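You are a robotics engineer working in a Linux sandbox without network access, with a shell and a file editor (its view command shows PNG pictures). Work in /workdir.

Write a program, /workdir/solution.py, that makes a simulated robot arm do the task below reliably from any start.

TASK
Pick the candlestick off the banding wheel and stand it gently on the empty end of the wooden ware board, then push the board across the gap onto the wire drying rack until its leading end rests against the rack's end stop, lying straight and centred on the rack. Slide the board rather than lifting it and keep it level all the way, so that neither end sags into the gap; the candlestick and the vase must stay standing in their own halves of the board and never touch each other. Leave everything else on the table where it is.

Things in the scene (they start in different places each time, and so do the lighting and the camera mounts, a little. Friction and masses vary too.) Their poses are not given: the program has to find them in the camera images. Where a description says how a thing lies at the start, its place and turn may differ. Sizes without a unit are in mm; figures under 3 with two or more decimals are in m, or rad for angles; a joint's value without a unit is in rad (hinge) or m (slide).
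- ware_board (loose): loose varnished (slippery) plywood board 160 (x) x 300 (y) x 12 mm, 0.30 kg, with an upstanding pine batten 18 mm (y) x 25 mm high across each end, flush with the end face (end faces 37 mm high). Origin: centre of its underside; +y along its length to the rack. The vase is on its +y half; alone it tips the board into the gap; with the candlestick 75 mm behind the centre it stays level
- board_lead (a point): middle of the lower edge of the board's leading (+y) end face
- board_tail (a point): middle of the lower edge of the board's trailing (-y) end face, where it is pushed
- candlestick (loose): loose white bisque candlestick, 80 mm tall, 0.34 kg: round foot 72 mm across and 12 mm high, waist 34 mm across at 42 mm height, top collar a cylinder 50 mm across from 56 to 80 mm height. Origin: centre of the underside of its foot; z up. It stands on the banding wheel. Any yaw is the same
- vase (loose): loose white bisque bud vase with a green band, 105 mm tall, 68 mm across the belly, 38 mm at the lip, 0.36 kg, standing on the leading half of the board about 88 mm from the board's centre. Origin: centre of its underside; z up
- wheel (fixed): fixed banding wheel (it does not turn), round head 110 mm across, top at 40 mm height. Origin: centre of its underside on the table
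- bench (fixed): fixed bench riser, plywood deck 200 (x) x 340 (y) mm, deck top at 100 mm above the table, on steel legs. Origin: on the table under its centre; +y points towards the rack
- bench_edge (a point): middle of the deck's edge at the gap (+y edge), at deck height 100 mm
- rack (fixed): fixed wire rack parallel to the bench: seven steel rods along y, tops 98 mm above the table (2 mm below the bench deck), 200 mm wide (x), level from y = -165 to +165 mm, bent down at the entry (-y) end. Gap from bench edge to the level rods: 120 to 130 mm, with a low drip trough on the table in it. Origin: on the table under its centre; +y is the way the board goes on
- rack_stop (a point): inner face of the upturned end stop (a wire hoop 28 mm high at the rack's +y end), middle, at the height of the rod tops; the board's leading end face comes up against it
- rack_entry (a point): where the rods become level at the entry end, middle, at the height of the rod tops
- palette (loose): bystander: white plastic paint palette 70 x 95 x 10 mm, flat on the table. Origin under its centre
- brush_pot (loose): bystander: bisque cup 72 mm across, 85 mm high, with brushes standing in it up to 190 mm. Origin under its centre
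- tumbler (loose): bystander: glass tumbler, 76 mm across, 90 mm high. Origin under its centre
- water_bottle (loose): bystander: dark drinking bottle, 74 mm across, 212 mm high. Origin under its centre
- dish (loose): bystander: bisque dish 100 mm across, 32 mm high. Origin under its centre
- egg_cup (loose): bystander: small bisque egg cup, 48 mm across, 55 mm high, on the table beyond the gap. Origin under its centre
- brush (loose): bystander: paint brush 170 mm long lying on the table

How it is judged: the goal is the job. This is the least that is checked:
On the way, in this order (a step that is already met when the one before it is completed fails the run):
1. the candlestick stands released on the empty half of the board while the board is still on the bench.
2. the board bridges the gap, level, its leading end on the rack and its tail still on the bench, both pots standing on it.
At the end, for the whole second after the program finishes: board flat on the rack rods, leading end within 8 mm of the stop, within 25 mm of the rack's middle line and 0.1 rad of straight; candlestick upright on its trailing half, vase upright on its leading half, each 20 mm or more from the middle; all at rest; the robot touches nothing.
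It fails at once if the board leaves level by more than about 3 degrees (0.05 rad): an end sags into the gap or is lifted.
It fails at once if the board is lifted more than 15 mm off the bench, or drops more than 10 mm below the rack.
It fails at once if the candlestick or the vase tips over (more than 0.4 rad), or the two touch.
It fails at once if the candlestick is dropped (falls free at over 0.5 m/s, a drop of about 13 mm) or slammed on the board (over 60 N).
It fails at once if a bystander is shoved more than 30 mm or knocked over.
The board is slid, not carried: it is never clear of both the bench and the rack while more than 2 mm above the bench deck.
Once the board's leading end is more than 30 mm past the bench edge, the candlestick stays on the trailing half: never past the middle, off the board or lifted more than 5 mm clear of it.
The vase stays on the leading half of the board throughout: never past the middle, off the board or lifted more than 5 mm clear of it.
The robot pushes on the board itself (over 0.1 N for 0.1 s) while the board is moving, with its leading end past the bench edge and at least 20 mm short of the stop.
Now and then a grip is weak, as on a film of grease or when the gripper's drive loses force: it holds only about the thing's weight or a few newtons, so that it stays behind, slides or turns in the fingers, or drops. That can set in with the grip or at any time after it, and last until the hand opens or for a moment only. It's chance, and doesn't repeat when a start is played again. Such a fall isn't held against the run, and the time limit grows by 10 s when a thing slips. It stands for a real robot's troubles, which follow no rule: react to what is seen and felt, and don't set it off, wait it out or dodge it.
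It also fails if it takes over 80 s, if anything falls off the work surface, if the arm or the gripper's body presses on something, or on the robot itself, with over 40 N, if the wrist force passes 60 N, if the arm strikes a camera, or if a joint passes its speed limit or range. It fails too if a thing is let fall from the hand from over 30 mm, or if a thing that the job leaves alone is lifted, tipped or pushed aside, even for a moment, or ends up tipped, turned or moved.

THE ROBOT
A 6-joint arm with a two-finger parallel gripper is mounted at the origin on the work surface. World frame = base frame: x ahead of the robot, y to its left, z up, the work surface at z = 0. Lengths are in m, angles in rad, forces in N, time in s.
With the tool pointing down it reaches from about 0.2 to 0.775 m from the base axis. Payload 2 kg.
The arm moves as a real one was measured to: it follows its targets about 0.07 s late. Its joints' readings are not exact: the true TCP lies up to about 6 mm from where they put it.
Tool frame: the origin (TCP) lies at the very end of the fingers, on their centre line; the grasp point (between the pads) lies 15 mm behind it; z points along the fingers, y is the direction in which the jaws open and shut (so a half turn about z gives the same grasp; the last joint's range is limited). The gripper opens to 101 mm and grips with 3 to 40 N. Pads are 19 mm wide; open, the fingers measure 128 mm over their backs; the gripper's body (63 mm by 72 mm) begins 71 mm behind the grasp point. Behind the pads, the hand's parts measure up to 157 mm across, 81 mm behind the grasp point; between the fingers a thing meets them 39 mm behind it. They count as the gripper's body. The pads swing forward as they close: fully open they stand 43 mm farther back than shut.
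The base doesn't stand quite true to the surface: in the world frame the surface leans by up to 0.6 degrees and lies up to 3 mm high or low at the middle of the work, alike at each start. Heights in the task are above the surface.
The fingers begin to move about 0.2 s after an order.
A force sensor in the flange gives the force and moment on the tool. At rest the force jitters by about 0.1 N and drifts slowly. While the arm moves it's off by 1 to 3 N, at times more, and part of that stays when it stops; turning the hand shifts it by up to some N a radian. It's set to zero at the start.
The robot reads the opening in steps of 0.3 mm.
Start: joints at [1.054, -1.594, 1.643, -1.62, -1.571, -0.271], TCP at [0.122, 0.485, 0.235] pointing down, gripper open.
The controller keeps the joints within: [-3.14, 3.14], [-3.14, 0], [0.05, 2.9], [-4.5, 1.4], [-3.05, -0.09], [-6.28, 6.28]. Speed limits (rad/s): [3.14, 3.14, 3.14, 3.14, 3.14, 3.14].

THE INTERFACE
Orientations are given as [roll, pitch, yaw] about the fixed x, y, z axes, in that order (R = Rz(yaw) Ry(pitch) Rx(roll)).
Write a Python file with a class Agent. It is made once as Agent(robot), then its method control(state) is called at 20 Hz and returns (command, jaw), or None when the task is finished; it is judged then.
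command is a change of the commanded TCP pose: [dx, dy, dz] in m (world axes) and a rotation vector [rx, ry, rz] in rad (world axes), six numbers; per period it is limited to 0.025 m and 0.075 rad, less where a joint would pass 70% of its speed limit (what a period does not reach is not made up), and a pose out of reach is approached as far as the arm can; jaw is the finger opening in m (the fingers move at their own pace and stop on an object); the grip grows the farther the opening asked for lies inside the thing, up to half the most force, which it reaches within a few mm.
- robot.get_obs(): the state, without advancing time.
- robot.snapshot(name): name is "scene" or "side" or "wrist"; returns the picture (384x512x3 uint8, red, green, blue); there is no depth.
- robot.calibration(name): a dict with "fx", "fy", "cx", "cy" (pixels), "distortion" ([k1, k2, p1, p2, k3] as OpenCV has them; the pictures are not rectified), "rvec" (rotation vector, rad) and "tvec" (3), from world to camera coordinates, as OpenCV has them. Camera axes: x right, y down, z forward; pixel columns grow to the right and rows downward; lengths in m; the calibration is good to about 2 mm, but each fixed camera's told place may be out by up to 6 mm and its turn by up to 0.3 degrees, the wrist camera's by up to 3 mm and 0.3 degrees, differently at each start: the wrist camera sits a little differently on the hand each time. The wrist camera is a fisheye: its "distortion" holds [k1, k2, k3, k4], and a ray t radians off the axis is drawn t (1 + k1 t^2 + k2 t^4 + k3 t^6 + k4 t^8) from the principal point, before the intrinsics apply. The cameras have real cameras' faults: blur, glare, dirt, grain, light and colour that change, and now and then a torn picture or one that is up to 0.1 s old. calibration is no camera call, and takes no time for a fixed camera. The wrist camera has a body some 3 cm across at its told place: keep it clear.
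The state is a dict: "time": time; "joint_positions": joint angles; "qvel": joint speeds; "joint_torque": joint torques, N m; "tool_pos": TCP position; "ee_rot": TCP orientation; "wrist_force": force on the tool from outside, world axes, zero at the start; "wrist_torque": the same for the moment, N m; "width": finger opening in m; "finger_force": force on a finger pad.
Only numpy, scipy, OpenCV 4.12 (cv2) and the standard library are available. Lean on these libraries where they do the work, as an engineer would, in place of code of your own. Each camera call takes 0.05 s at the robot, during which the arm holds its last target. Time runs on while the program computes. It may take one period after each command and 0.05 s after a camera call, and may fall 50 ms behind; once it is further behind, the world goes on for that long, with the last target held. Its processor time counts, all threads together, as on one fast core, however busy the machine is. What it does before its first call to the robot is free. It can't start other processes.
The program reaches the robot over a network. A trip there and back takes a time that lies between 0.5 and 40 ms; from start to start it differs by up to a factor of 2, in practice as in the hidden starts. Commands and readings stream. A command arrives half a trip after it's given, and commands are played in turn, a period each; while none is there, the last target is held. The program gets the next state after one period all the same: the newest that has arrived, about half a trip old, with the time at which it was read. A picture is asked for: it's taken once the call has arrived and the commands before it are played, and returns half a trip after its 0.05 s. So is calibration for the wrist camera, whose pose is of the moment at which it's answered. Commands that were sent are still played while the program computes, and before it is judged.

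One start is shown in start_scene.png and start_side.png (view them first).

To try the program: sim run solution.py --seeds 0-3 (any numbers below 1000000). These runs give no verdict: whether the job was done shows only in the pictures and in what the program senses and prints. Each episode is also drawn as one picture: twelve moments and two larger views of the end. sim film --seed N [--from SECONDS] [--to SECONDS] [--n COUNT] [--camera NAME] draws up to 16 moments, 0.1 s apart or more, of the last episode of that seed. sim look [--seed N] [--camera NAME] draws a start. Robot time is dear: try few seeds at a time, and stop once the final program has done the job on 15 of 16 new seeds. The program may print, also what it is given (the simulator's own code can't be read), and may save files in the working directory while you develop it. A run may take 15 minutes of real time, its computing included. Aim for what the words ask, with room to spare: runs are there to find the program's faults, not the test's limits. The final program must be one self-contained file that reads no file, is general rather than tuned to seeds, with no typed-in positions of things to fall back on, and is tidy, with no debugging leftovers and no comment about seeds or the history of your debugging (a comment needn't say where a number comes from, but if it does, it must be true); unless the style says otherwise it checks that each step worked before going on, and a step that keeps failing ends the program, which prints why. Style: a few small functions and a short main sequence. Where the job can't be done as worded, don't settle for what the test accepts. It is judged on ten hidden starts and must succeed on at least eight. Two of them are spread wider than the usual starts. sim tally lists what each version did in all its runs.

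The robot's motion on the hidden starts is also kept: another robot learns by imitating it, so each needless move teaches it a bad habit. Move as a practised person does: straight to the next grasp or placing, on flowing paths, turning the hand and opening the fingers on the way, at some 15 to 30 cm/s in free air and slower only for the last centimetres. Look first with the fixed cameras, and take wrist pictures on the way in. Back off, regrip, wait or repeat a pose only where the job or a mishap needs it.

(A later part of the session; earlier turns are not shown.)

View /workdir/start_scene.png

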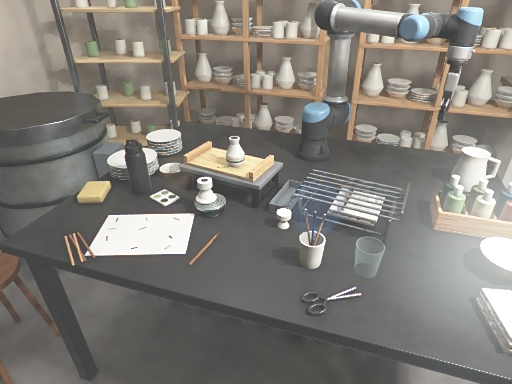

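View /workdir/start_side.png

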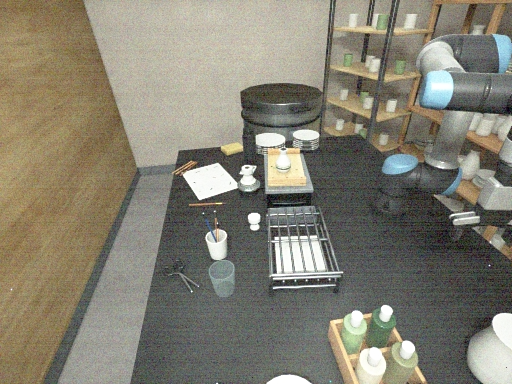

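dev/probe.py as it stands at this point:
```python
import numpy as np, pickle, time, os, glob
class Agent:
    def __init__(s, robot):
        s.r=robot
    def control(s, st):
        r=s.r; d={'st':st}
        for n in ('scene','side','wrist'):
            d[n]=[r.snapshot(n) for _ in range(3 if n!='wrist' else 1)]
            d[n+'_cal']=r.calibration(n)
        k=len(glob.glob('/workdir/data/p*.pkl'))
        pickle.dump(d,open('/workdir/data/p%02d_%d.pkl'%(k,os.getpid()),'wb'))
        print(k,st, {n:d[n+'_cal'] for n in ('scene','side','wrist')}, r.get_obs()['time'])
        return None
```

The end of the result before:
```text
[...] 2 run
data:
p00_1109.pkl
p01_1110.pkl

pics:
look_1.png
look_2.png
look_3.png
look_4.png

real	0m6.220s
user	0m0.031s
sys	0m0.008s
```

```bash
cd /workdir; sed -i 's/^        print(k.*/        print(k)/' dev/probe.py; sim run dev/probe.py --seeds 2-13 | grep -c ran; ls data; cat > dev/m.py <<'E'
import pickle,glob,cv2,numpy as np
from scipy.spatial.transform import Rotation as R
fs=sorted(glob.glob('data/p*.pkl'))
D=[pickle.load(open(f,'rb')) for f in fs]
for cam,crop in (('scene',(110,310,100,450)),('side',(120,320,150,400))):
    ims=[cv2.resize(d[cam][0][crop[0]:crop[1],crop[2]:crop[3],::-1],None,fx=1.5,fy=1.5,interpolation=cv2.INTER_CUBIC) for d in D[:12]]
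    n=3 if cam=='scene' else 4
    cv2.imwrite('pics/m_%s.png'%cam,np.vstack([np.hstack(ims[i:i+n]) for i in range(0,12,n)]))
for d in D[:5]:
    for n in ('scene','side','wrist'):
        c=d[n+'_cal'];Rm=R.from_rotvec(c['rvec']).as_matrix();p=-Rm.T@c['tvec']
        print(n,p.round(3),Rm[2].round(3))
    Rt=R.from_euler('xyz',d['st']['ee_rot']).as_matrix()
    print(Rt.T@(p-d['st']['tool_pos']),(Rt.T@Rm.T).round(4))
E
python dev/m.py
```

View /workdir/pics/m_scene.png

View /workdir/pics/m_side.png

```text
12
p00_1109.pkl
p01_1110.pkl
p02_1828.pkl
p03_1833.pkl
p04_1831.pkl
p05_1830.pkl
p06_2992.pkl
p07_3270.pkl
p08_3276.pkl
p09_3273.pkl
p10_4169.pkl
p11_4759.pkl
p12_4756.pkl
p13_4763.pkl
scene [1.454 0.209 0.706] [-0.807 -0.246 -0.537]
side [0.681 0.85  0.719] [-0.13  -0.823 -0.552]
wrist [0.147 0.581 0.409] [-0.104 -0.414 -0.904]
[ 0.09901494  0.00103181 -0.17365174] [[-1.100e-03 -9.041e-01 -4.273e-01]
 [ 1.000e+00 -1.100e-03 -1.000e-04]
 [-4.000e-04 -4.273e-01  9.041e-01]]
scene [1.457 0.188 0.667] [-0.824 -0.225 -0.52 ]
side [0.68  0.865 0.733] [-0.132 -0.818 -0.559]
wrist [0.147 0.581 0.409] [-0.104 -0.414 -0.904]
[ 0.09900921  0.00102857 -0.17363683] [[-1.000e-03 -9.041e-01 -4.274e-01]
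 [ 1.000e+00 -1.100e-03 -1.000e-04]
 [-4.000e-04 -4.274e-01  9.041e-01]]
scene [1.473 0.215 0.692] [-0.807 -0.263 -0.529]
side [0.676 0.868 0.755] [-0.11  -0.816 -0.568]
wrist [0.147 0.581 0.409] [-0.104 -0.414 -0.904]
[ 0.09900965  0.00103946 -0.17365474] [[-1.100e-03 -9.041e-01 -4.273e-01]
 [ 1.000e+00 -1.100e-03 -1.000e-04]
 [-3.000e-04 -4.273e-01  9.041e-01]]
scene [1.46  0.197 0.692] [-0.813 -0.251 -0.525]
side [0.663 0.861 0.739] [-0.122 -0.828 -0.548]
wrist [0.147 0.581 0.409] [-0.104 -0.414 -0.904]
[ 0.09900728  0.0010389  -0.17363695] [[-1.100e-03 -9.041e-01 -4.274e-01]
 [ 1.000e+00 -1.100e-03 -1.000e-04]
 [-4.000e-04 -4.274e-01  9.041e-01]]
scene [1.47  0.225 0.693] [-0.822 -0.246 -0.514]
side [0.696 0.837 0.748] [-0.162 -0.81  -0.564]
wrist [0.147 0.581 0.409] [-0.104 -0.414 -0.904]
[ 0.09901264  0.00103713 -0.17365546] [[-1.100e-03 -9.041e-01 -4.273e-01]
 [ 1.000e+00 -1.100e-03 -1.000e-04]
 [-4.000e-04 -4.273e-01  9.041e-01]]
```

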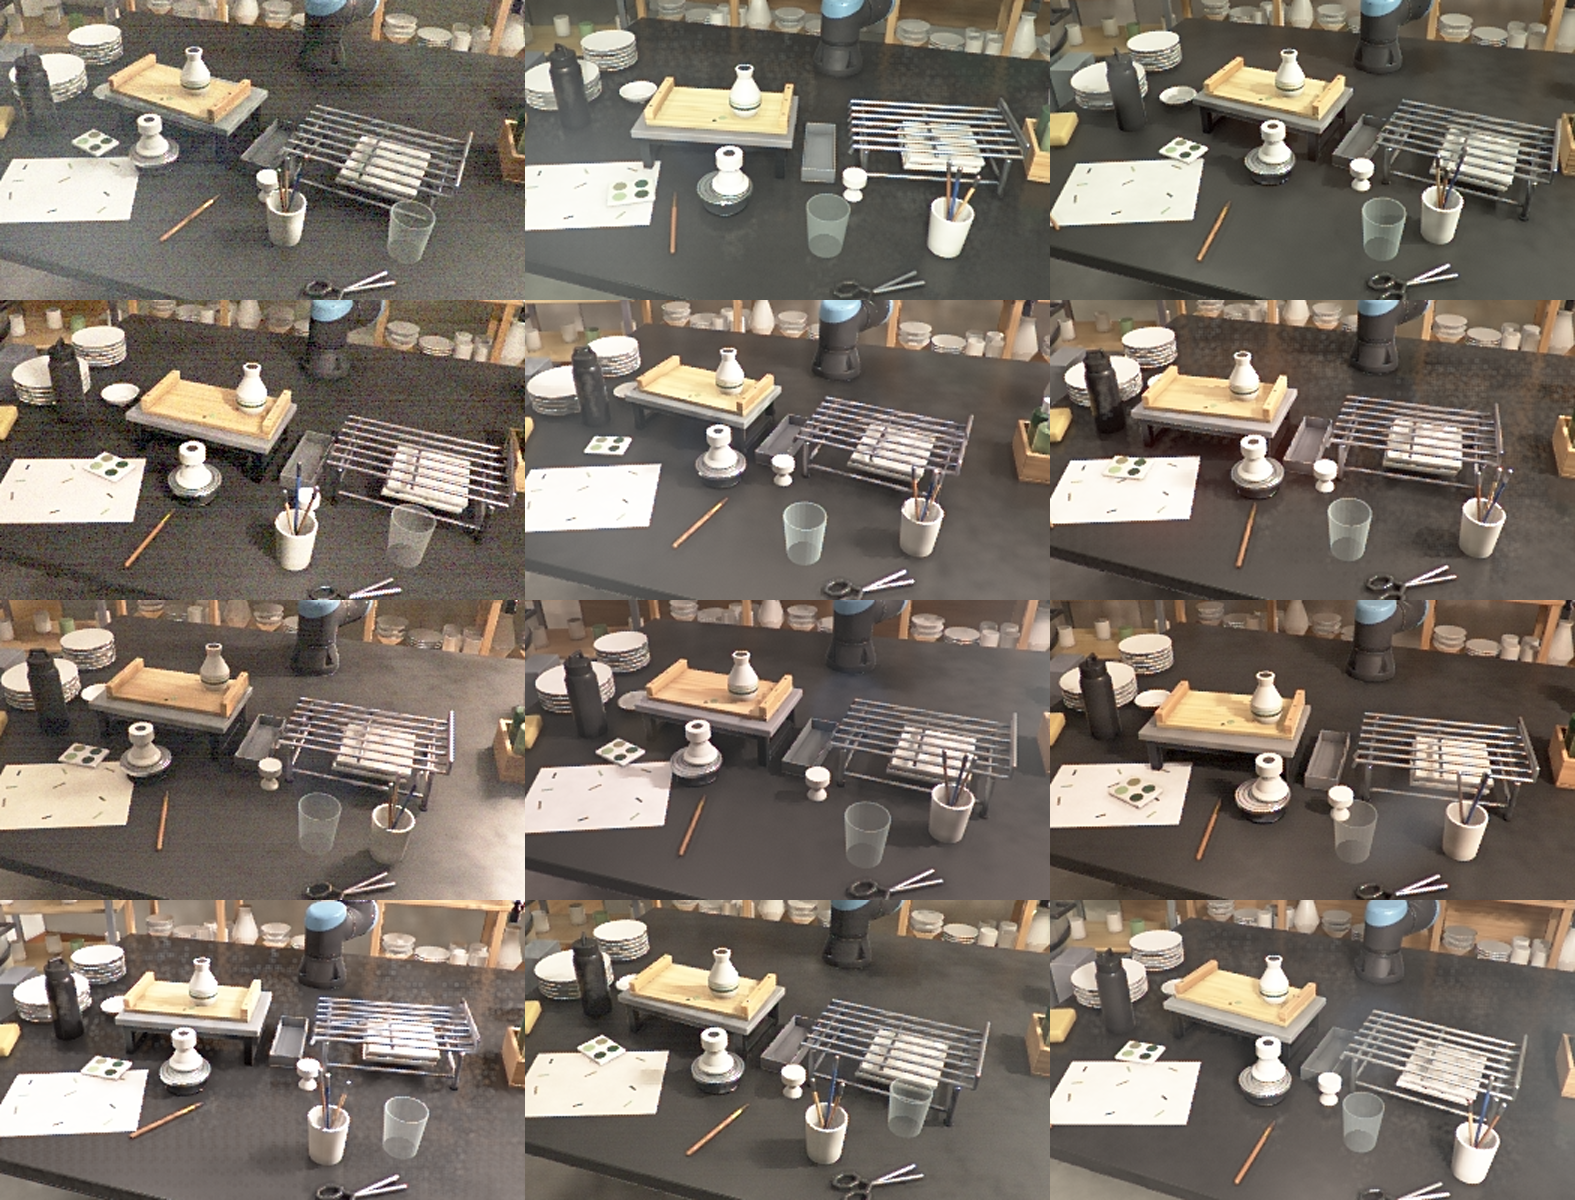

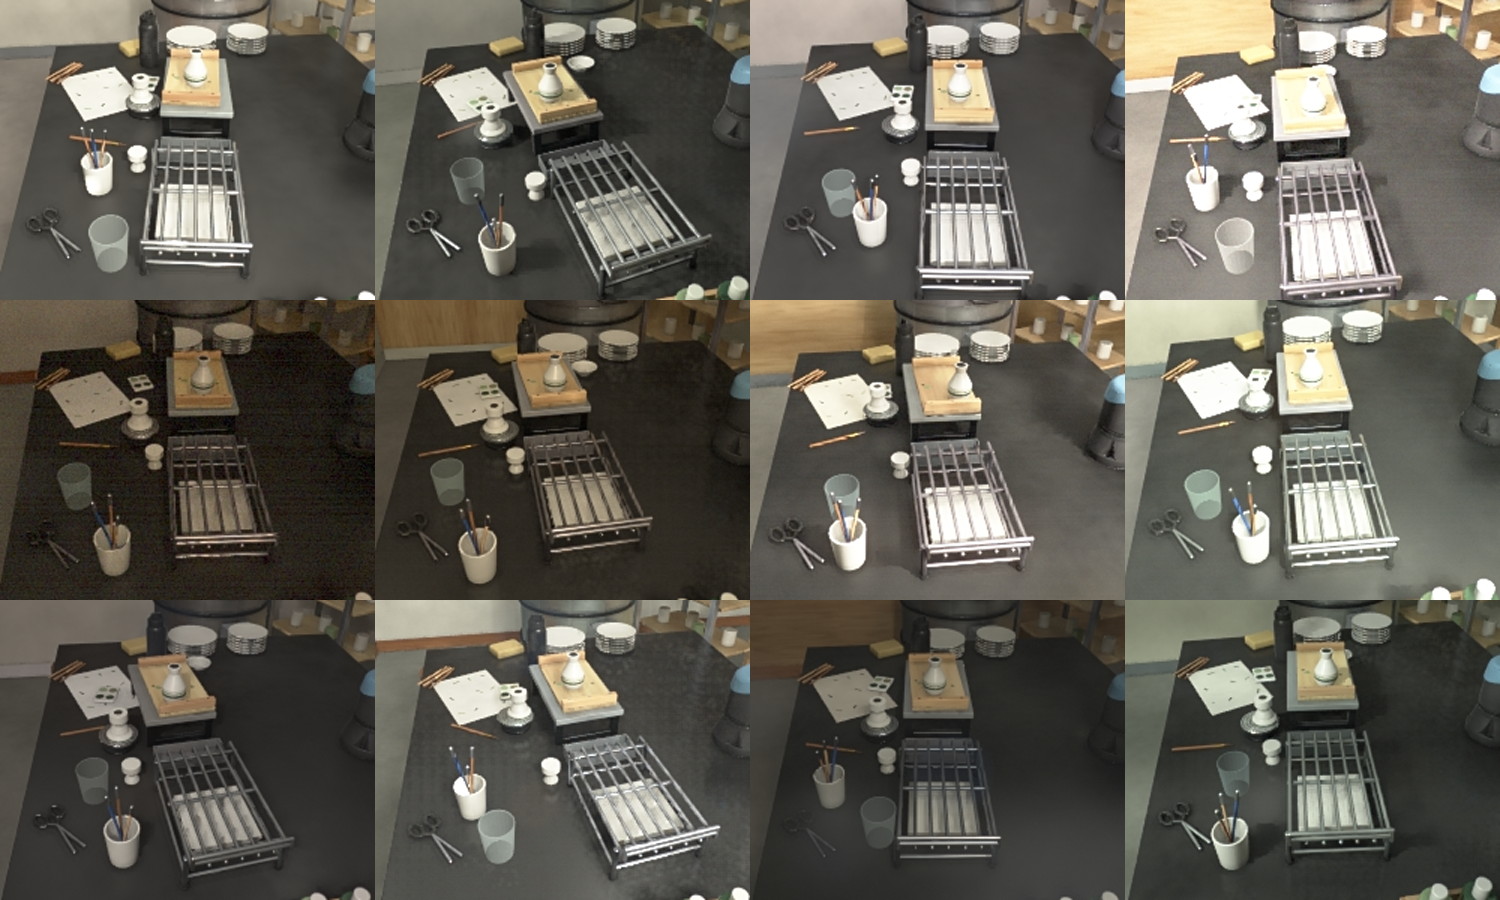

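```bash
cd /workdir; cat > dev/m2.py <<'E'
import pickle,glob,cv2,numpy as np
fs=sorted(glob.glob('data/p*.pkl'))
D=[pickle.load(open(f,'rb')) for f in fs]
def top(d,cam,z):
    c=d[cam+'_cal'];K=np.array([[c['fx'],0,c['cx']],[0,c['fy'],c['cy']],[0,0,1]])
    xs=np.arange(.2,.9,.002);ys=np.arange(-.55,.55,.002)
    X,Y=np.meshgrid(xs,ys,indexing='ij')
    P=np.stack([X,Y,X*0+z],-1).reshape(-1,3)
    uv=cv2.projectPoints(P,c['rvec'],c['tvec'],K,c['distortion'])[0].reshape(*X.shape,2).astype('f4')
    im=np.mean(d[cam],0).astype('u1')
    o=cv2.remap(im,uv,None,cv2.INTER_CUBIC)[:,:,::-1].copy()
    for i in range(0,550,50):
        for j in range(0,350,50): cv2.circle(o,(i+25,j),1,(0,0,255),-1)
    return o
cv2.imwrite('pics/top.png',np.vstack([np.hstack([top(d,c,.1) for d in D[k:k+3]]) for k in (0,6) for c in ('scene','side')]))
d=D[9]
cv2.imwrite('pics/z.png',np.vstack([cv2.resize(np.mean(d['scene'],0).astype('u1')[130:280,140:440,::-1],None,fx=5,fy=5,interpolation=cv2.INTER_CUBIC),cv2.resize(np.mean(d['side'],0).astype('u1')[140:310,130:430,::-1],None,fx=5,fy=5,interpolation=cv2.INTER_CUBIC)]))
E
python dev/m2.py
```

View /workdir/pics/top.png

View /workdir/pics/z.png

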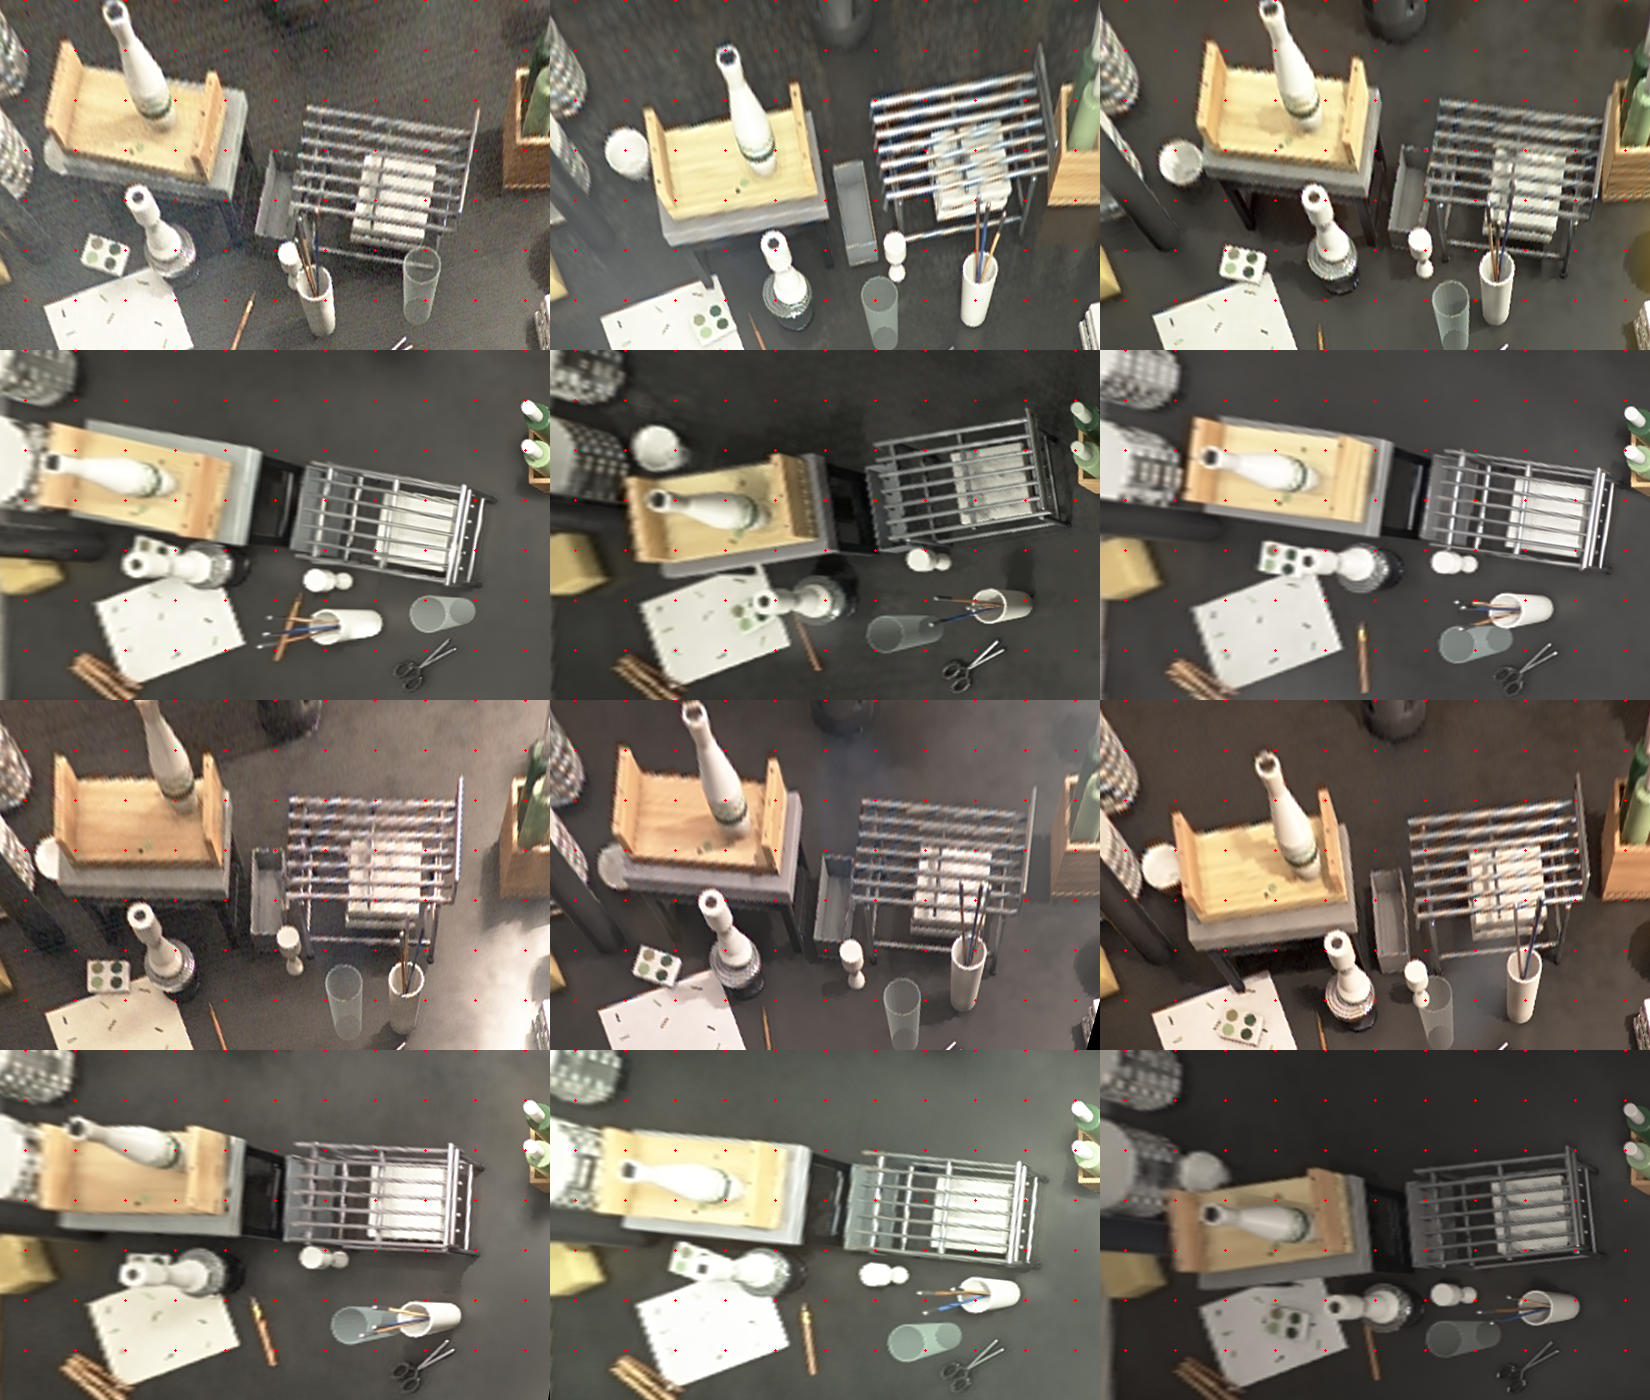

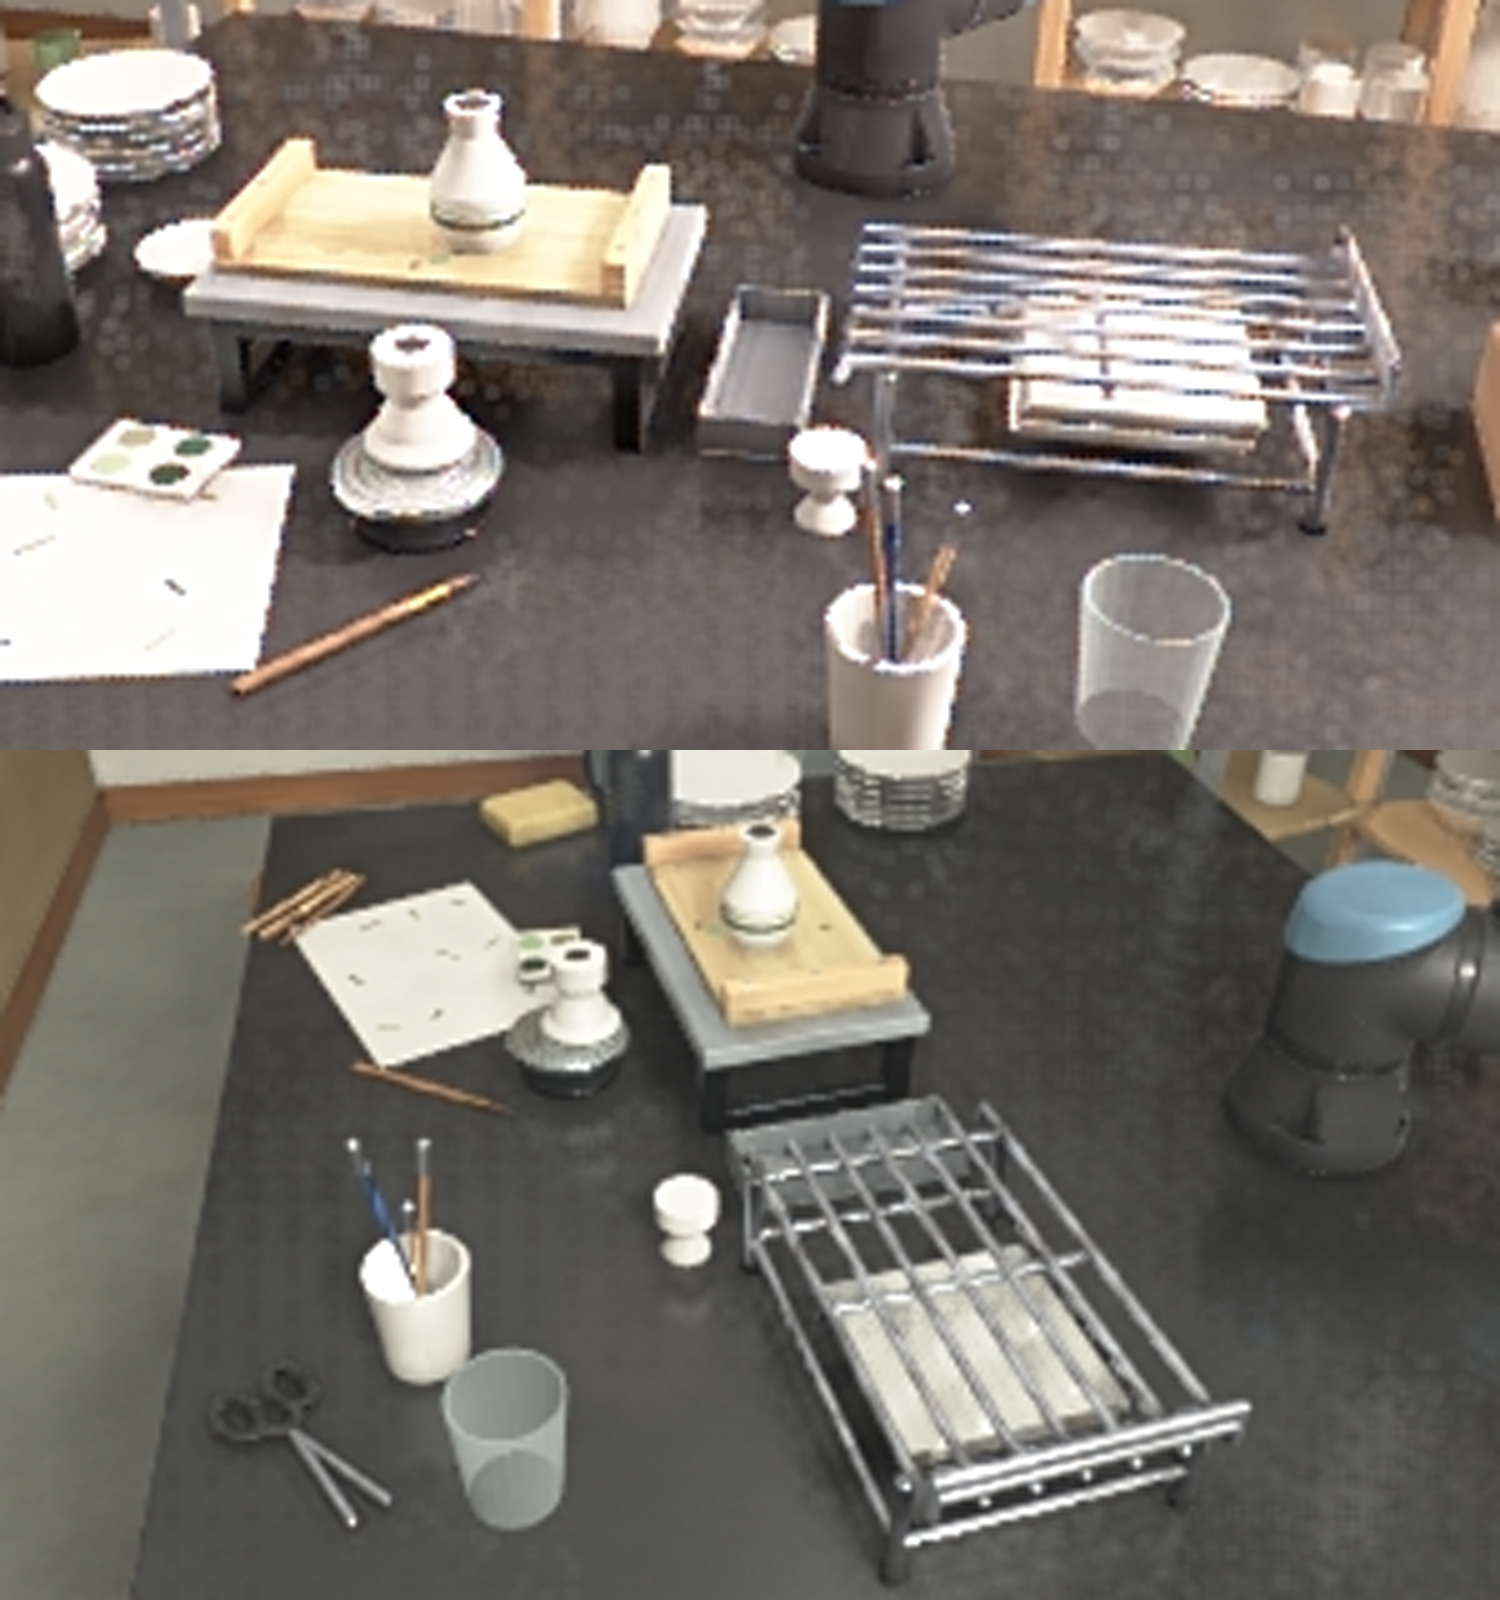

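```bash
cd /workdir; cat > dev/m3.py <<'E'
import pickle,glob,cv2,numpy as np
fs=sorted(glob.glob('data/p*.pkl'))
D=[pickle.load(open(f,'rb')) for f in fs]
def feats(im):
    f=cv2.GaussianBlur(im.astype('f4'),(0,0),.7)
    g=f.mean(2)
    mid=f[100:,100:-100].reshape(-1,3)
    f=f*(np.median(mid,0).mean()/np.median(mid,0))
    wood=(f[...,0]-f[...,2])/(f[...,0]+f[...,2]+.5*np.median(g))
    return wood
o=[]
for d in D[:12]:
    o.append(np.hstack([feats(d['scene'][0])[120:260,140:340],feats(d['side'][0])[120:260,200:360]]))
o=np.vstack([np.hstack(o[i:i+3]) for i in range(0,12,3)])
cv2.imwrite('pics/z.png',cv2.resize(np.clip(o*600+50,0,255).astype('u1'),None,fx=1.5,fy=1.5))
for d in D:
    print([[round(float(np.abs(d[c][i].astype(float)-d[c][j]).mean()),1) for i,j in((0,1),(1,2))] for c in('scene','side')],[np.median(d[c][0][100:,100:-100].reshape(-1,3),0) for c in('scene','side')])
E
python dev/m3.py
```

View /workdir/pics/z.png

```text
[[15.7, 15.5], [0.3, 0.3]] [array([106., 102.,  94.]), array([94., 91., 83.])]
[[3.7, 3.7], [3.2, 3.2]] [array([106., 106.,  99.]), array([73., 72., 65.])]
[[3.1, 3.2], [0.5, 1.0]] [array([83., 81., 72.]), array([89., 86., 79.])]
[[10.6, 10.7], [2.3, 3.5]] [array([101.,  90.,  80.]), array([146., 139., 130.])]
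[[7.0, 7.0], [5.0, 5.1]] [array([108., 100.,  93.]), array([46., 40., 31.])]
[[3.6, 3.6], [1.8, 2.8]] [array([93., 81., 73.]), array([56., 50., 40.])]
[[5.0, 5.0], [11.1, 8.5]] [array([102.,  90.,  80.]), array([113., 107.,  96.])]
[[1.4, 1.4], [4.3, 4.0]] [array([88., 79., 75.]), array([123., 125., 111.])]
[[1.9, 1.9], [1.2, 1.5]] [array([85., 72., 63.]), array([57., 55., 52.])]
[[0.7, 0.7], [0.9, 1.4]] [array([113., 103.,  98.]), array([96., 92., 82.])]
[[1.9, 1.9], [3.9, 6.8]] [array([95., 89., 80.]), array([61., 59., 49.])]
[[1.8, 1.7], [11.4, 11.5]] [array([120., 108.,  99.]), array([64., 67., 60.])]
[[0.8, 0.8], [20.5, 26.8]] [array([92., 80., 72.]), array([94., 88., 80.])]
[[2.0, 1.9], [1.2, 0.6]] [array([84., 74., 68.]), array([41., 41., 38.])]
```

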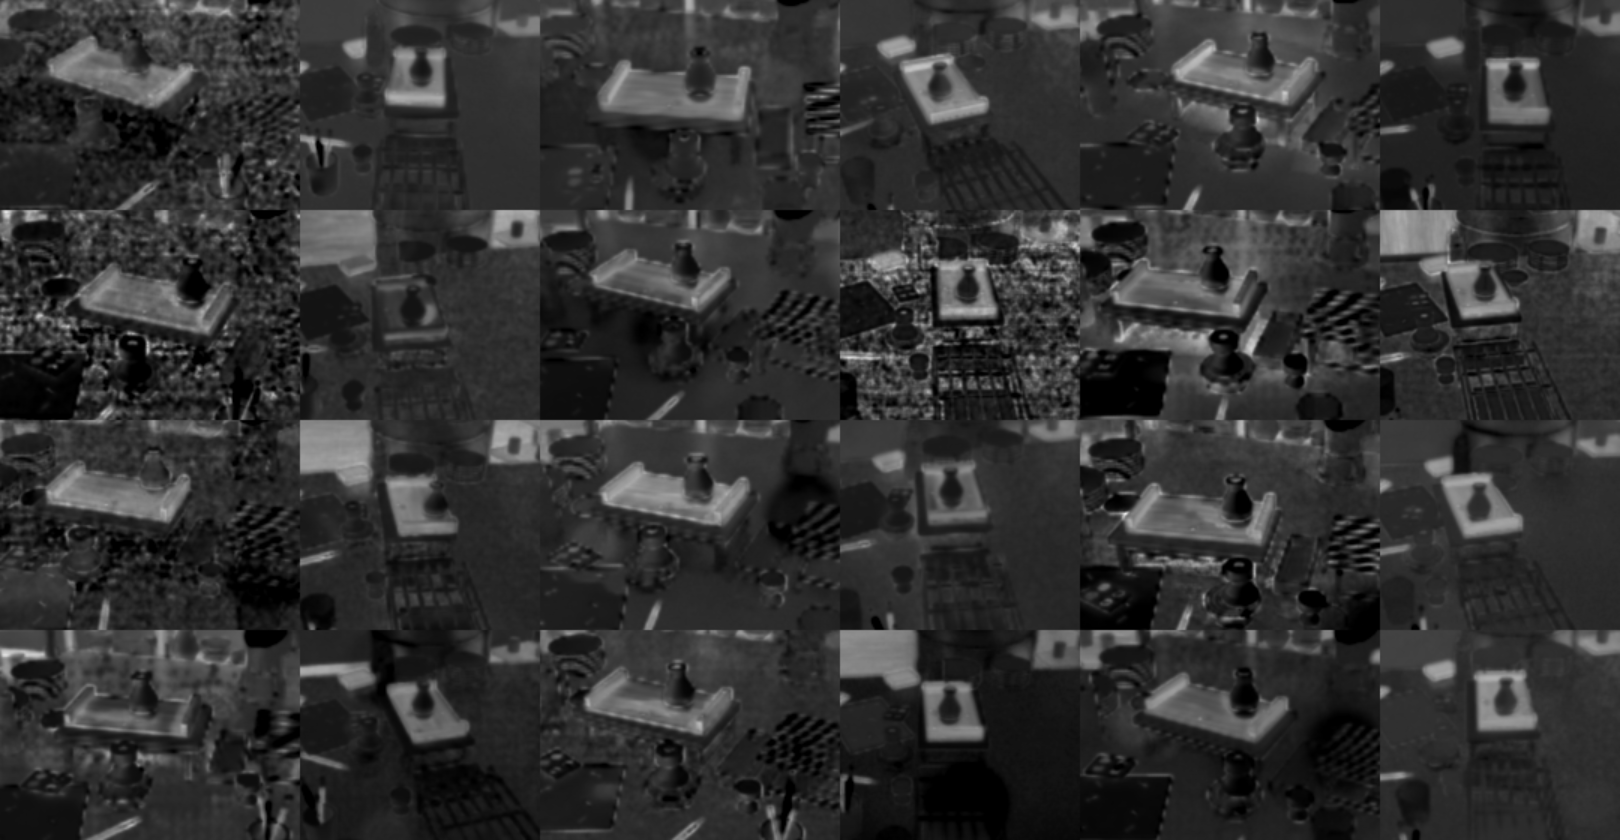

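```bash
cd /workdir; cat > dev/survey.py <<'E'
import numpy as np, pickle
from scipy.spatial.transform import Rotation as R
class Agent:
    def __init__(s, robot):
        s.r=robot; s.g=None; s.log=[]; s.pics=[]; s.jaw=.101
    def mv(s,p,yaw,T):
        q=np.array([*p,yaw]); q0=s.q.copy(); n=int(T/.05)
        for i in range(1,n+1):
            u=i/n; t=q0+(q-q0)*u*u*(3-2*u); d=t-s.q; s.q=t
            yield [*d[:3],0,0,d[3]], s.jaw
    def wait(s,n):
        for i in range(n): yield [0]*6,s.jaw
    def pic(s,tag,cams=('wrist',)):
        for c in cams:
            a=s.r.get_obs(); im=s.r.snapshot(c); b=s.r.get_obs(); cal=s.r.calibration(c)
            s.pics.append((tag,c,im,cal,a,b,s.r.get_obs()))
    def main(s):
        s.q=np.array([*s.st['tool_pos'],s.st['ee_rot'][2]])
        s.pic('start',('scene','side'))
        for tag,p,yaw,T in (('rack',(.44,.30,.22),1.75,2),('rack2',(.46,.14,.2),1.75,1.2),('board',(.46,-.26,.27),1.75,2),('cand',(.64,-.18,.20),1.75,1.5)):
            yield from s.mv(p,yaw,T); yield from s.wait(6); s.pic(tag)
        yield from s.mv((.64,-.18,.16),1.75,.6); yield from s.wait(5); s.pic('cand2')
        yield from s.mv((.64,-.18,.22),1.75,.6)
        for w in (.09,.08,.05,0.0):
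            s.jaw=w; yield from s.wait(16); s.pic('w%.2f'%w)
        pickle.dump((s.pics,s.log),open('/workdir/data/survey.pkl','wb'))
    def control(s, st):
        s.st=st
        if s.g is None: s.g=s.main()
        o=next(s.g,None); s.log.append((st,s.q.copy(),s.jaw))
        return o
E
sim run dev/survey.py --seeds 9; python - <<'E'
import pickle,cv2,numpy as np
P,L=pickle.load(open('data/survey.pkl','rb'))
w=[p for p in P if p[1]=='wrist']
cv2.imwrite('pics/z.png',np.vstack([np.hstack([p[2][:,:,::-1] for p in w[i:i+3]]) for i in (0,3,6)]))
for p in P: print(p[0],p[1],[round(o['time'],3) for o in p[4:]],p[5]['tool_pos'].round(4),p[5]['width'],p[5]['wrist_force'].round(2))
for st,q,j in L[:50:2]+L[200:260:2]: print(round(st['time'],3),(st['tool_pos']-q[:3]).round(4),q.round(3),st['wrist_force'].round(1),j,round(st['width'],4))
E
```

View /workdir/pics/z.png

```text
seed 9: ran (14.65 s)
  peaks (forces smoothed over 0.04 s; joint_speed as a share of its limit): {'wrist_N': 0.96, 'joint_speed': 0.28}
seed 9 drawn, picture: /workdir/pics/film_15_9.png
1 run
start scene [0.0, 0.058, 0.058] [0.1217 0.485  0.235 ] 0.100804 [-0.   -0.12 -0.03]
start side [0.058, 0.133, 0.133] [0.1216 0.485  0.235 ] 0.100804 [-0.08  0.05 -0.23]
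rack wrist [2.433, 2.5, 2.525] [0.44 0.3  0.22] 0.100804 [-0.37  1.55 -0.76]
rack2 wrist [3.975, 4.042, 4.067] [0.46 0.14 0.2 ] 0.100804 [ 0.03  1.13 -1.02]
board wrist [6.367, 6.433, 6.45] [ 0.46 -0.26  0.27] 0.100804 [-0.01  1.53 -0.76]
cand wrist [8.25, 8.325, 8.342] [ 0.64 -0.18  0.2 ] 0.100804 [-1.13  0.66 -0.92]
cand2 wrist [9.142, 9.217, 9.233] [ 0.64 -0.18  0.16] 0.100804 [-0.13  1.08 -0.33]
w0.09 wrist [10.583, 10.65, 10.675] [ 0.64 -0.18  0.22] 0.089958 [ 0.2   1.23 -1.11]
w0.08 wrist [11.475, 11.542, 11.567] [ 0.64 -0.18  0.22] 0.080069 [ 0.12  1.21 -0.81]
w0.05 wrist [12.367, 12.433, 12.458] [ 0.64 -0.18  0.22] 0.050083 [ 0.04  1.29 -1.07]
w0.00 wrist [13.258, 13.325, 13.342] [ 0.64 -0.18  0.22] -0.0 [ 0.11  1.11 -1.  ]
0.0 [-0.0006  0.0003  0.    ] [0.122 0.485 0.235 1.326] [0. 0. 0.] 0.101 0.1008
0.233 [-0.0047  0.0028  0.0002] [0.127 0.482 0.235 1.332] [-0.7  0.4 -0.3] 0.101 0.1008
0.333 [-0.01    0.0058  0.0005] [0.135 0.477 0.234 1.343] [-0.4  0.7 -0.5] 0.101 0.1008
0.433 [-0.0147  0.0085  0.0007] [0.147 0.47  0.234 1.36 ] [-1.8  0.  -0.9] 0.101 0.1008
0.533 [-0.0188  0.0109  0.0009] [0.163 0.461 0.233 1.38 ] [-1.2 -0.3  0.3] 0.101 0.1008
0.633 [-0.0222  0.013   0.0011] [0.181 0.451 0.232 1.404] [-1.4  1.2 -0.5] 0.101 0.1008
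0.733 [-0.025   0.0146  0.0012] [0.201 0.439 0.231 1.431] [-1.1  0.5 -0.6] 0.101 0.1008
0.833 [-0.0273  0.016   0.0013] [0.222 0.426 0.23  1.459] [-1.4  0.8  0.2] 0.101 0.1008
0.933 [-0.0289  0.0169  0.0014] [0.245 0.413 0.229 1.49 ] [ 0.2  0.1 -0.1] 0.101 0.1008
1.033 [-0.0299  0.0175  0.0015] [0.269 0.399 0.228 1.522] [-1.3  1.  -0.8] 0.101 0.1008
1.133 [-0.0303  0.0178  0.0015] [0.293 0.386 0.227 1.553] [ 0.3  0.7 -0.9] 0.101 0.1008
1.233 [-0.0301  0.0177  0.0014] [0.316 0.372 0.226 1.585] [-1.2  1.  -1.6] 0.101 0.1008
1.333 [-0.0293  0.0172  0.0014] [0.339 0.359 0.225 1.616] [ 0.7  2.  -0.6] 0.101 0.1008
1.433 [-0.0279  0.0163  0.0014] [0.361 0.346 0.224 1.645] [-0.9  1.1 -0.5] 0.101 0.1008
1.533 [-0.0259  0.0151  0.0013] [0.381 0.334 0.223 1.671] [ 0.3  0.4 -1.2] 0.101 0.1008
1.633 [-0.0233  0.0136  0.0011] [0.399 0.324 0.222 1.695] [-0.4  0.5 -0.2] 0.101 0.1008
1.733 [-0.02    0.0117  0.0009] [0.414 0.315 0.221 1.716] [-0.4  0.4 -1.9] 0.101 0.1008
1.833 [-0.0162  0.0094  0.0008] [0.426 0.308 0.221 1.732] [ 0.8 -0.3 -0.5] 0.101 0.1008
1.933 [-0.0117  0.0068  0.0005] [0.435 0.303 0.22  1.743] [ 0.   0.7 -0.6] 0.101 0.1008
2.033 [-0.0067  0.0039  0.0003] [0.439 0.3   0.22  1.749] [ 0.3  1.1 -0.8] 0.101 0.1008
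2.133 [-0.0016  0.0009  0.    ] [0.44 0.3  0.22 1.75] [ 0.6  1.2 -0.6] 0.101 0.1008
2.233 [ 0.     -0.     -0.0001] [0.44 0.3  0.22 1.75] [ 0.1  1.3 -0.5] 0.101 0.1008
2.333 [ 0. -0. -0.] [0.44 0.3  0.22 1.75] [-0.3  1.3 -0.7] 0.101 0.1008
2.433 [-0.0001  0.0009  0.0001] [0.44  0.299 0.22  1.75 ] [-0.6  1.7 -0.8] 0.101 0.1008
2.625 [-0.0008  0.0069  0.0009] [0.441 0.293 0.219 1.75 ] [-0.3  2.2 -0.5] 0.101 0.1008
10.583 [0. 0. 0.] [ 0.64 -0.18  0.22  1.75] [ 0.   1.2 -1. ] 0.08 0.09
10.775 [ 0.  0. -0.] [ 0.64 -0.18  0.22  1.75] [-0.   1.3 -1. ] 0.08 0.09
10.875 [ 0.  0. -0.] [ 0.64 -0.18  0.22  1.75] [-0.   1.3 -1.1] 0.08 0.09
10.975 [0. 0. 0.] [ 0.64 -0.18  0.22  1.75] [ 0.1  1.2 -1.3] 0.08 0.0813
11.075 [0. 0. 0.] [ 0.64 -0.18  0.22  1.75] [-0.1  1.3 -1. ] 0.08 0.0801
11.175 [0. 0. 0.] [ 0.64 -0.18  0.22  1.75] [ 0.2  1.4 -0.9] 0.08 0.0801
11.275 [0. 0. 0.] [ 0.64 -0.18  0.22  1.75] [ 0.1  1.3 -0.9] 0.08 0.0801
11.375 [ 0.  0. -0.] [ 0.64 -0.18  0.22  1.75] [ 0.1  1.3 -1.1] 0.08 0.0801
11.475 [0. 0. 0.] [ 0.64 -0.18  0.22  1.75] [-0.2  1.1 -1.1] 0.05 0.0801
11.667 [0. 0. 0.] [ 0.64 -0.18  0.22  1.75] [ 0.   1.3 -1. ] 0.05 0.0801
11.767 [0. 0. 0.] [ 0.64 -0.18  0.22  1.75] [-0.   1.2 -1. ] 0.05 0.0801
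11.867 [0. 0. 0.] [ 0.64 -0.18  0.22  1.75] [ 0.1  1.1 -1.2] 0.05 0.0708
11.967 [0. 0. 0.] [ 0.64 -0.18  0.22  1.75] [ 0.1  1.  -1.4] 0.05 0.0581
12.067 [ 0.  0. -0.] [ 0.64 -0.18  0.22  1.75] [-0.1  1.1 -1.1] 0.05 0.0501
12.167 [0. 0. 0.] [ 0.64 -0.18  0.22  1.75] [-0.   1.1 -1.1] 0.05 0.0501
12.267 [0. 0. 0.] [ 0.64 -0.18  0.22  1.75] [-0.1  1.2 -1. ] 0.05 0.0501
12.367 [0. 0. 0.] [ 0.64 -0.18  0.22  1.75] [ 0.2  1.  -0.9] 0.0 0.0501
12.558 [0. 0. 0.] [ 0.64 -0.18  0.22  1.75] [ 0.1  1.2 -1.2] 0.0 0.0501
12.658 [0. 0. 0.] [ 0.64 -0.18  0.22  1.75] [ 0.   1.1 -0.9] 0.0 0.0501
12.758 [0. 0. 0.] [ 0.64 -0.18  0.22  1.75] [-0.1  1.  -1.2] 0.0 0.0408
12.858 [ 0.  0. -0.] [ 0.64 -0.18  0.22  1.75] [ 0.1  1.  -1.1] 0.0 0.0281
12.958 [ 0.  0. -0.] [ 0.64 -0.18  0.22  1.75] [ 0.2  1.2 -0.9] 0.0 0.0153
13.058 [0. 0. 0.] [ 0.64 -0.18  0.22  1.75] [ 0.1  1.  -1.1] 0.0 0.0026
13.158 [ 0.  0. -0.] [ 0.64 -0.18  0.22  1.75] [-0.1  1.1 -0.9] 0.0 0.0
```

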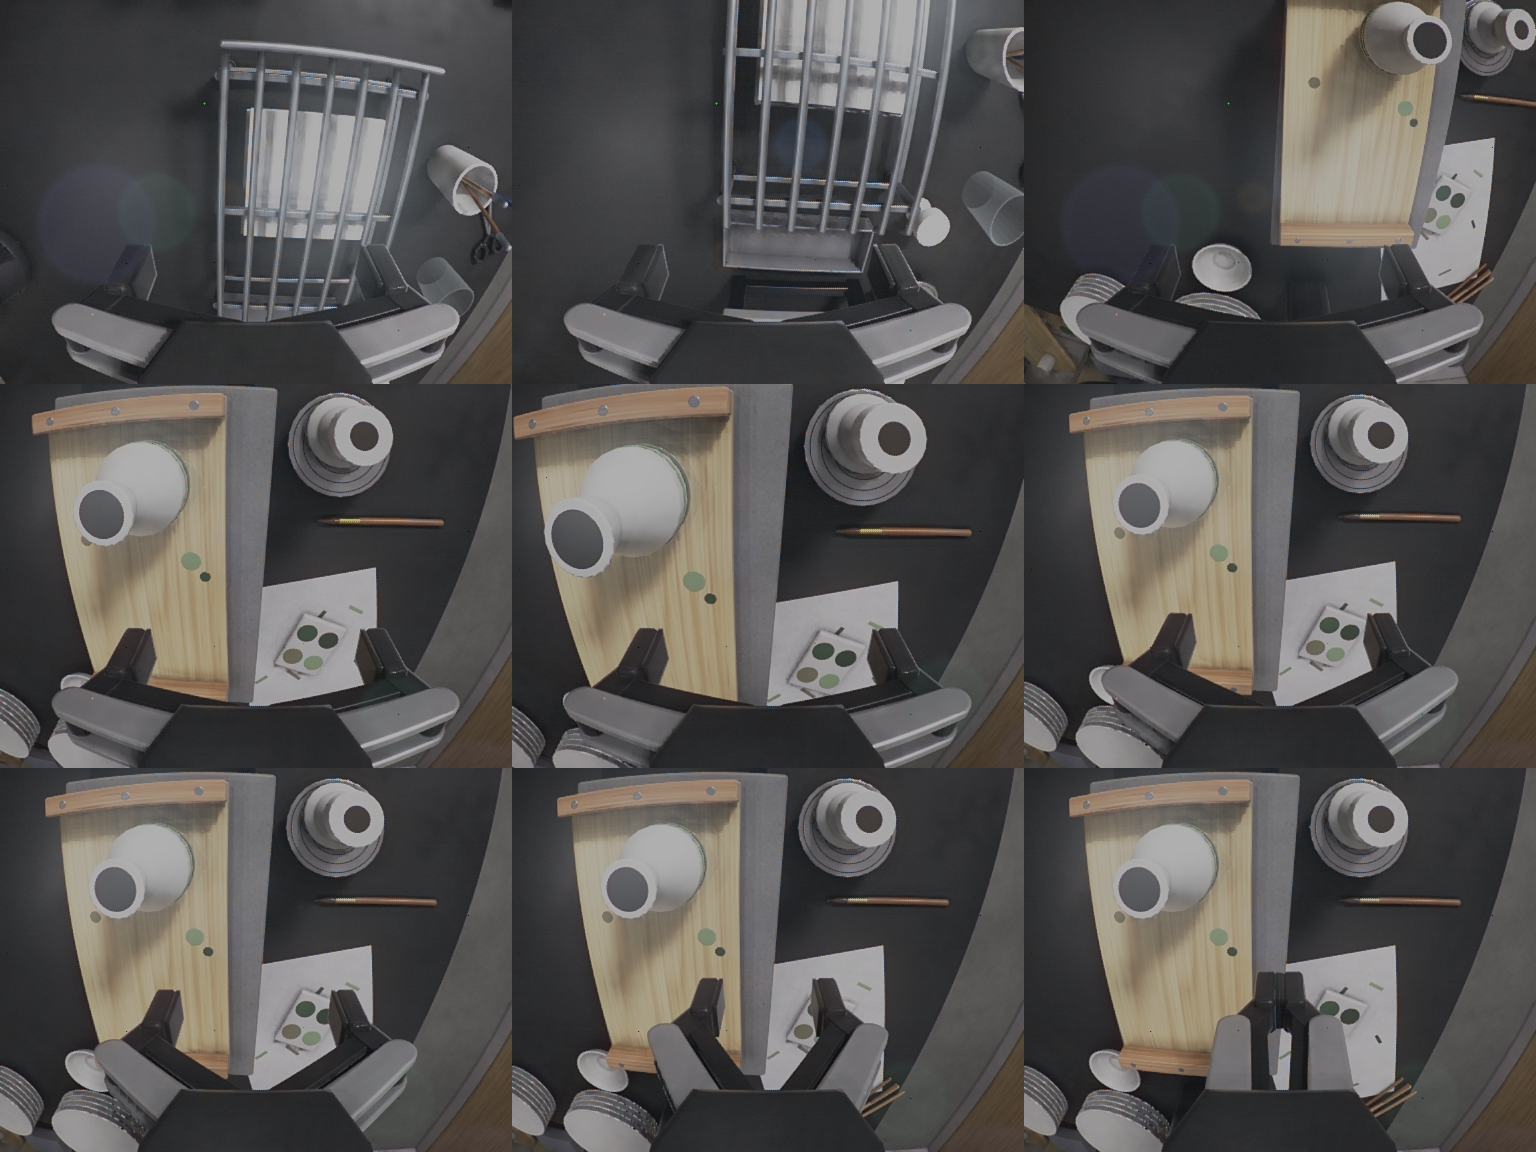

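```bash
cd /workdir; cat > dev/m4.py <<'E'
import pickle,cv2,numpy as np
P,L=pickle.load(open('data/survey.pkl','rb'))
def top(p,z,x0,y0,w,h,s=.0005):
    c=p[3];K=np.array([[c['fx'],0,c['cx']],[0,c['fy'],c['cy']],[0,0,1]])
    X,Y=np.meshgrid(x0+s*np.arange(w),y0+s*np.arange(h)[::-1])
    Q=np.stack([X,Y,X*0+z],-1).reshape(-1,1,3)
    uv=cv2.fisheye.projectPoints(Q,c['rvec'],c['tvec'],K,c['distortion'])[0].reshape(*X.shape,2).astype('f4')
    return cv2.remap(p[2],uv,None,cv2.INTER_CUBIC)[:,:,::-1]
a=top(P[2],.095,.38,-.02,600,900); b=top(P[3],.095,.38,-.02,600,900)
c=np.vstack([top(P[6],.12,.6,-.13,400,450,.0004),top(P[5],.12,.6,-.13,400,450,.0004)])
cv2.imwrite('pics/z.png',np.hstack([a,b,c]))
E
python dev/m4.py
```

View /workdir/pics/z.png

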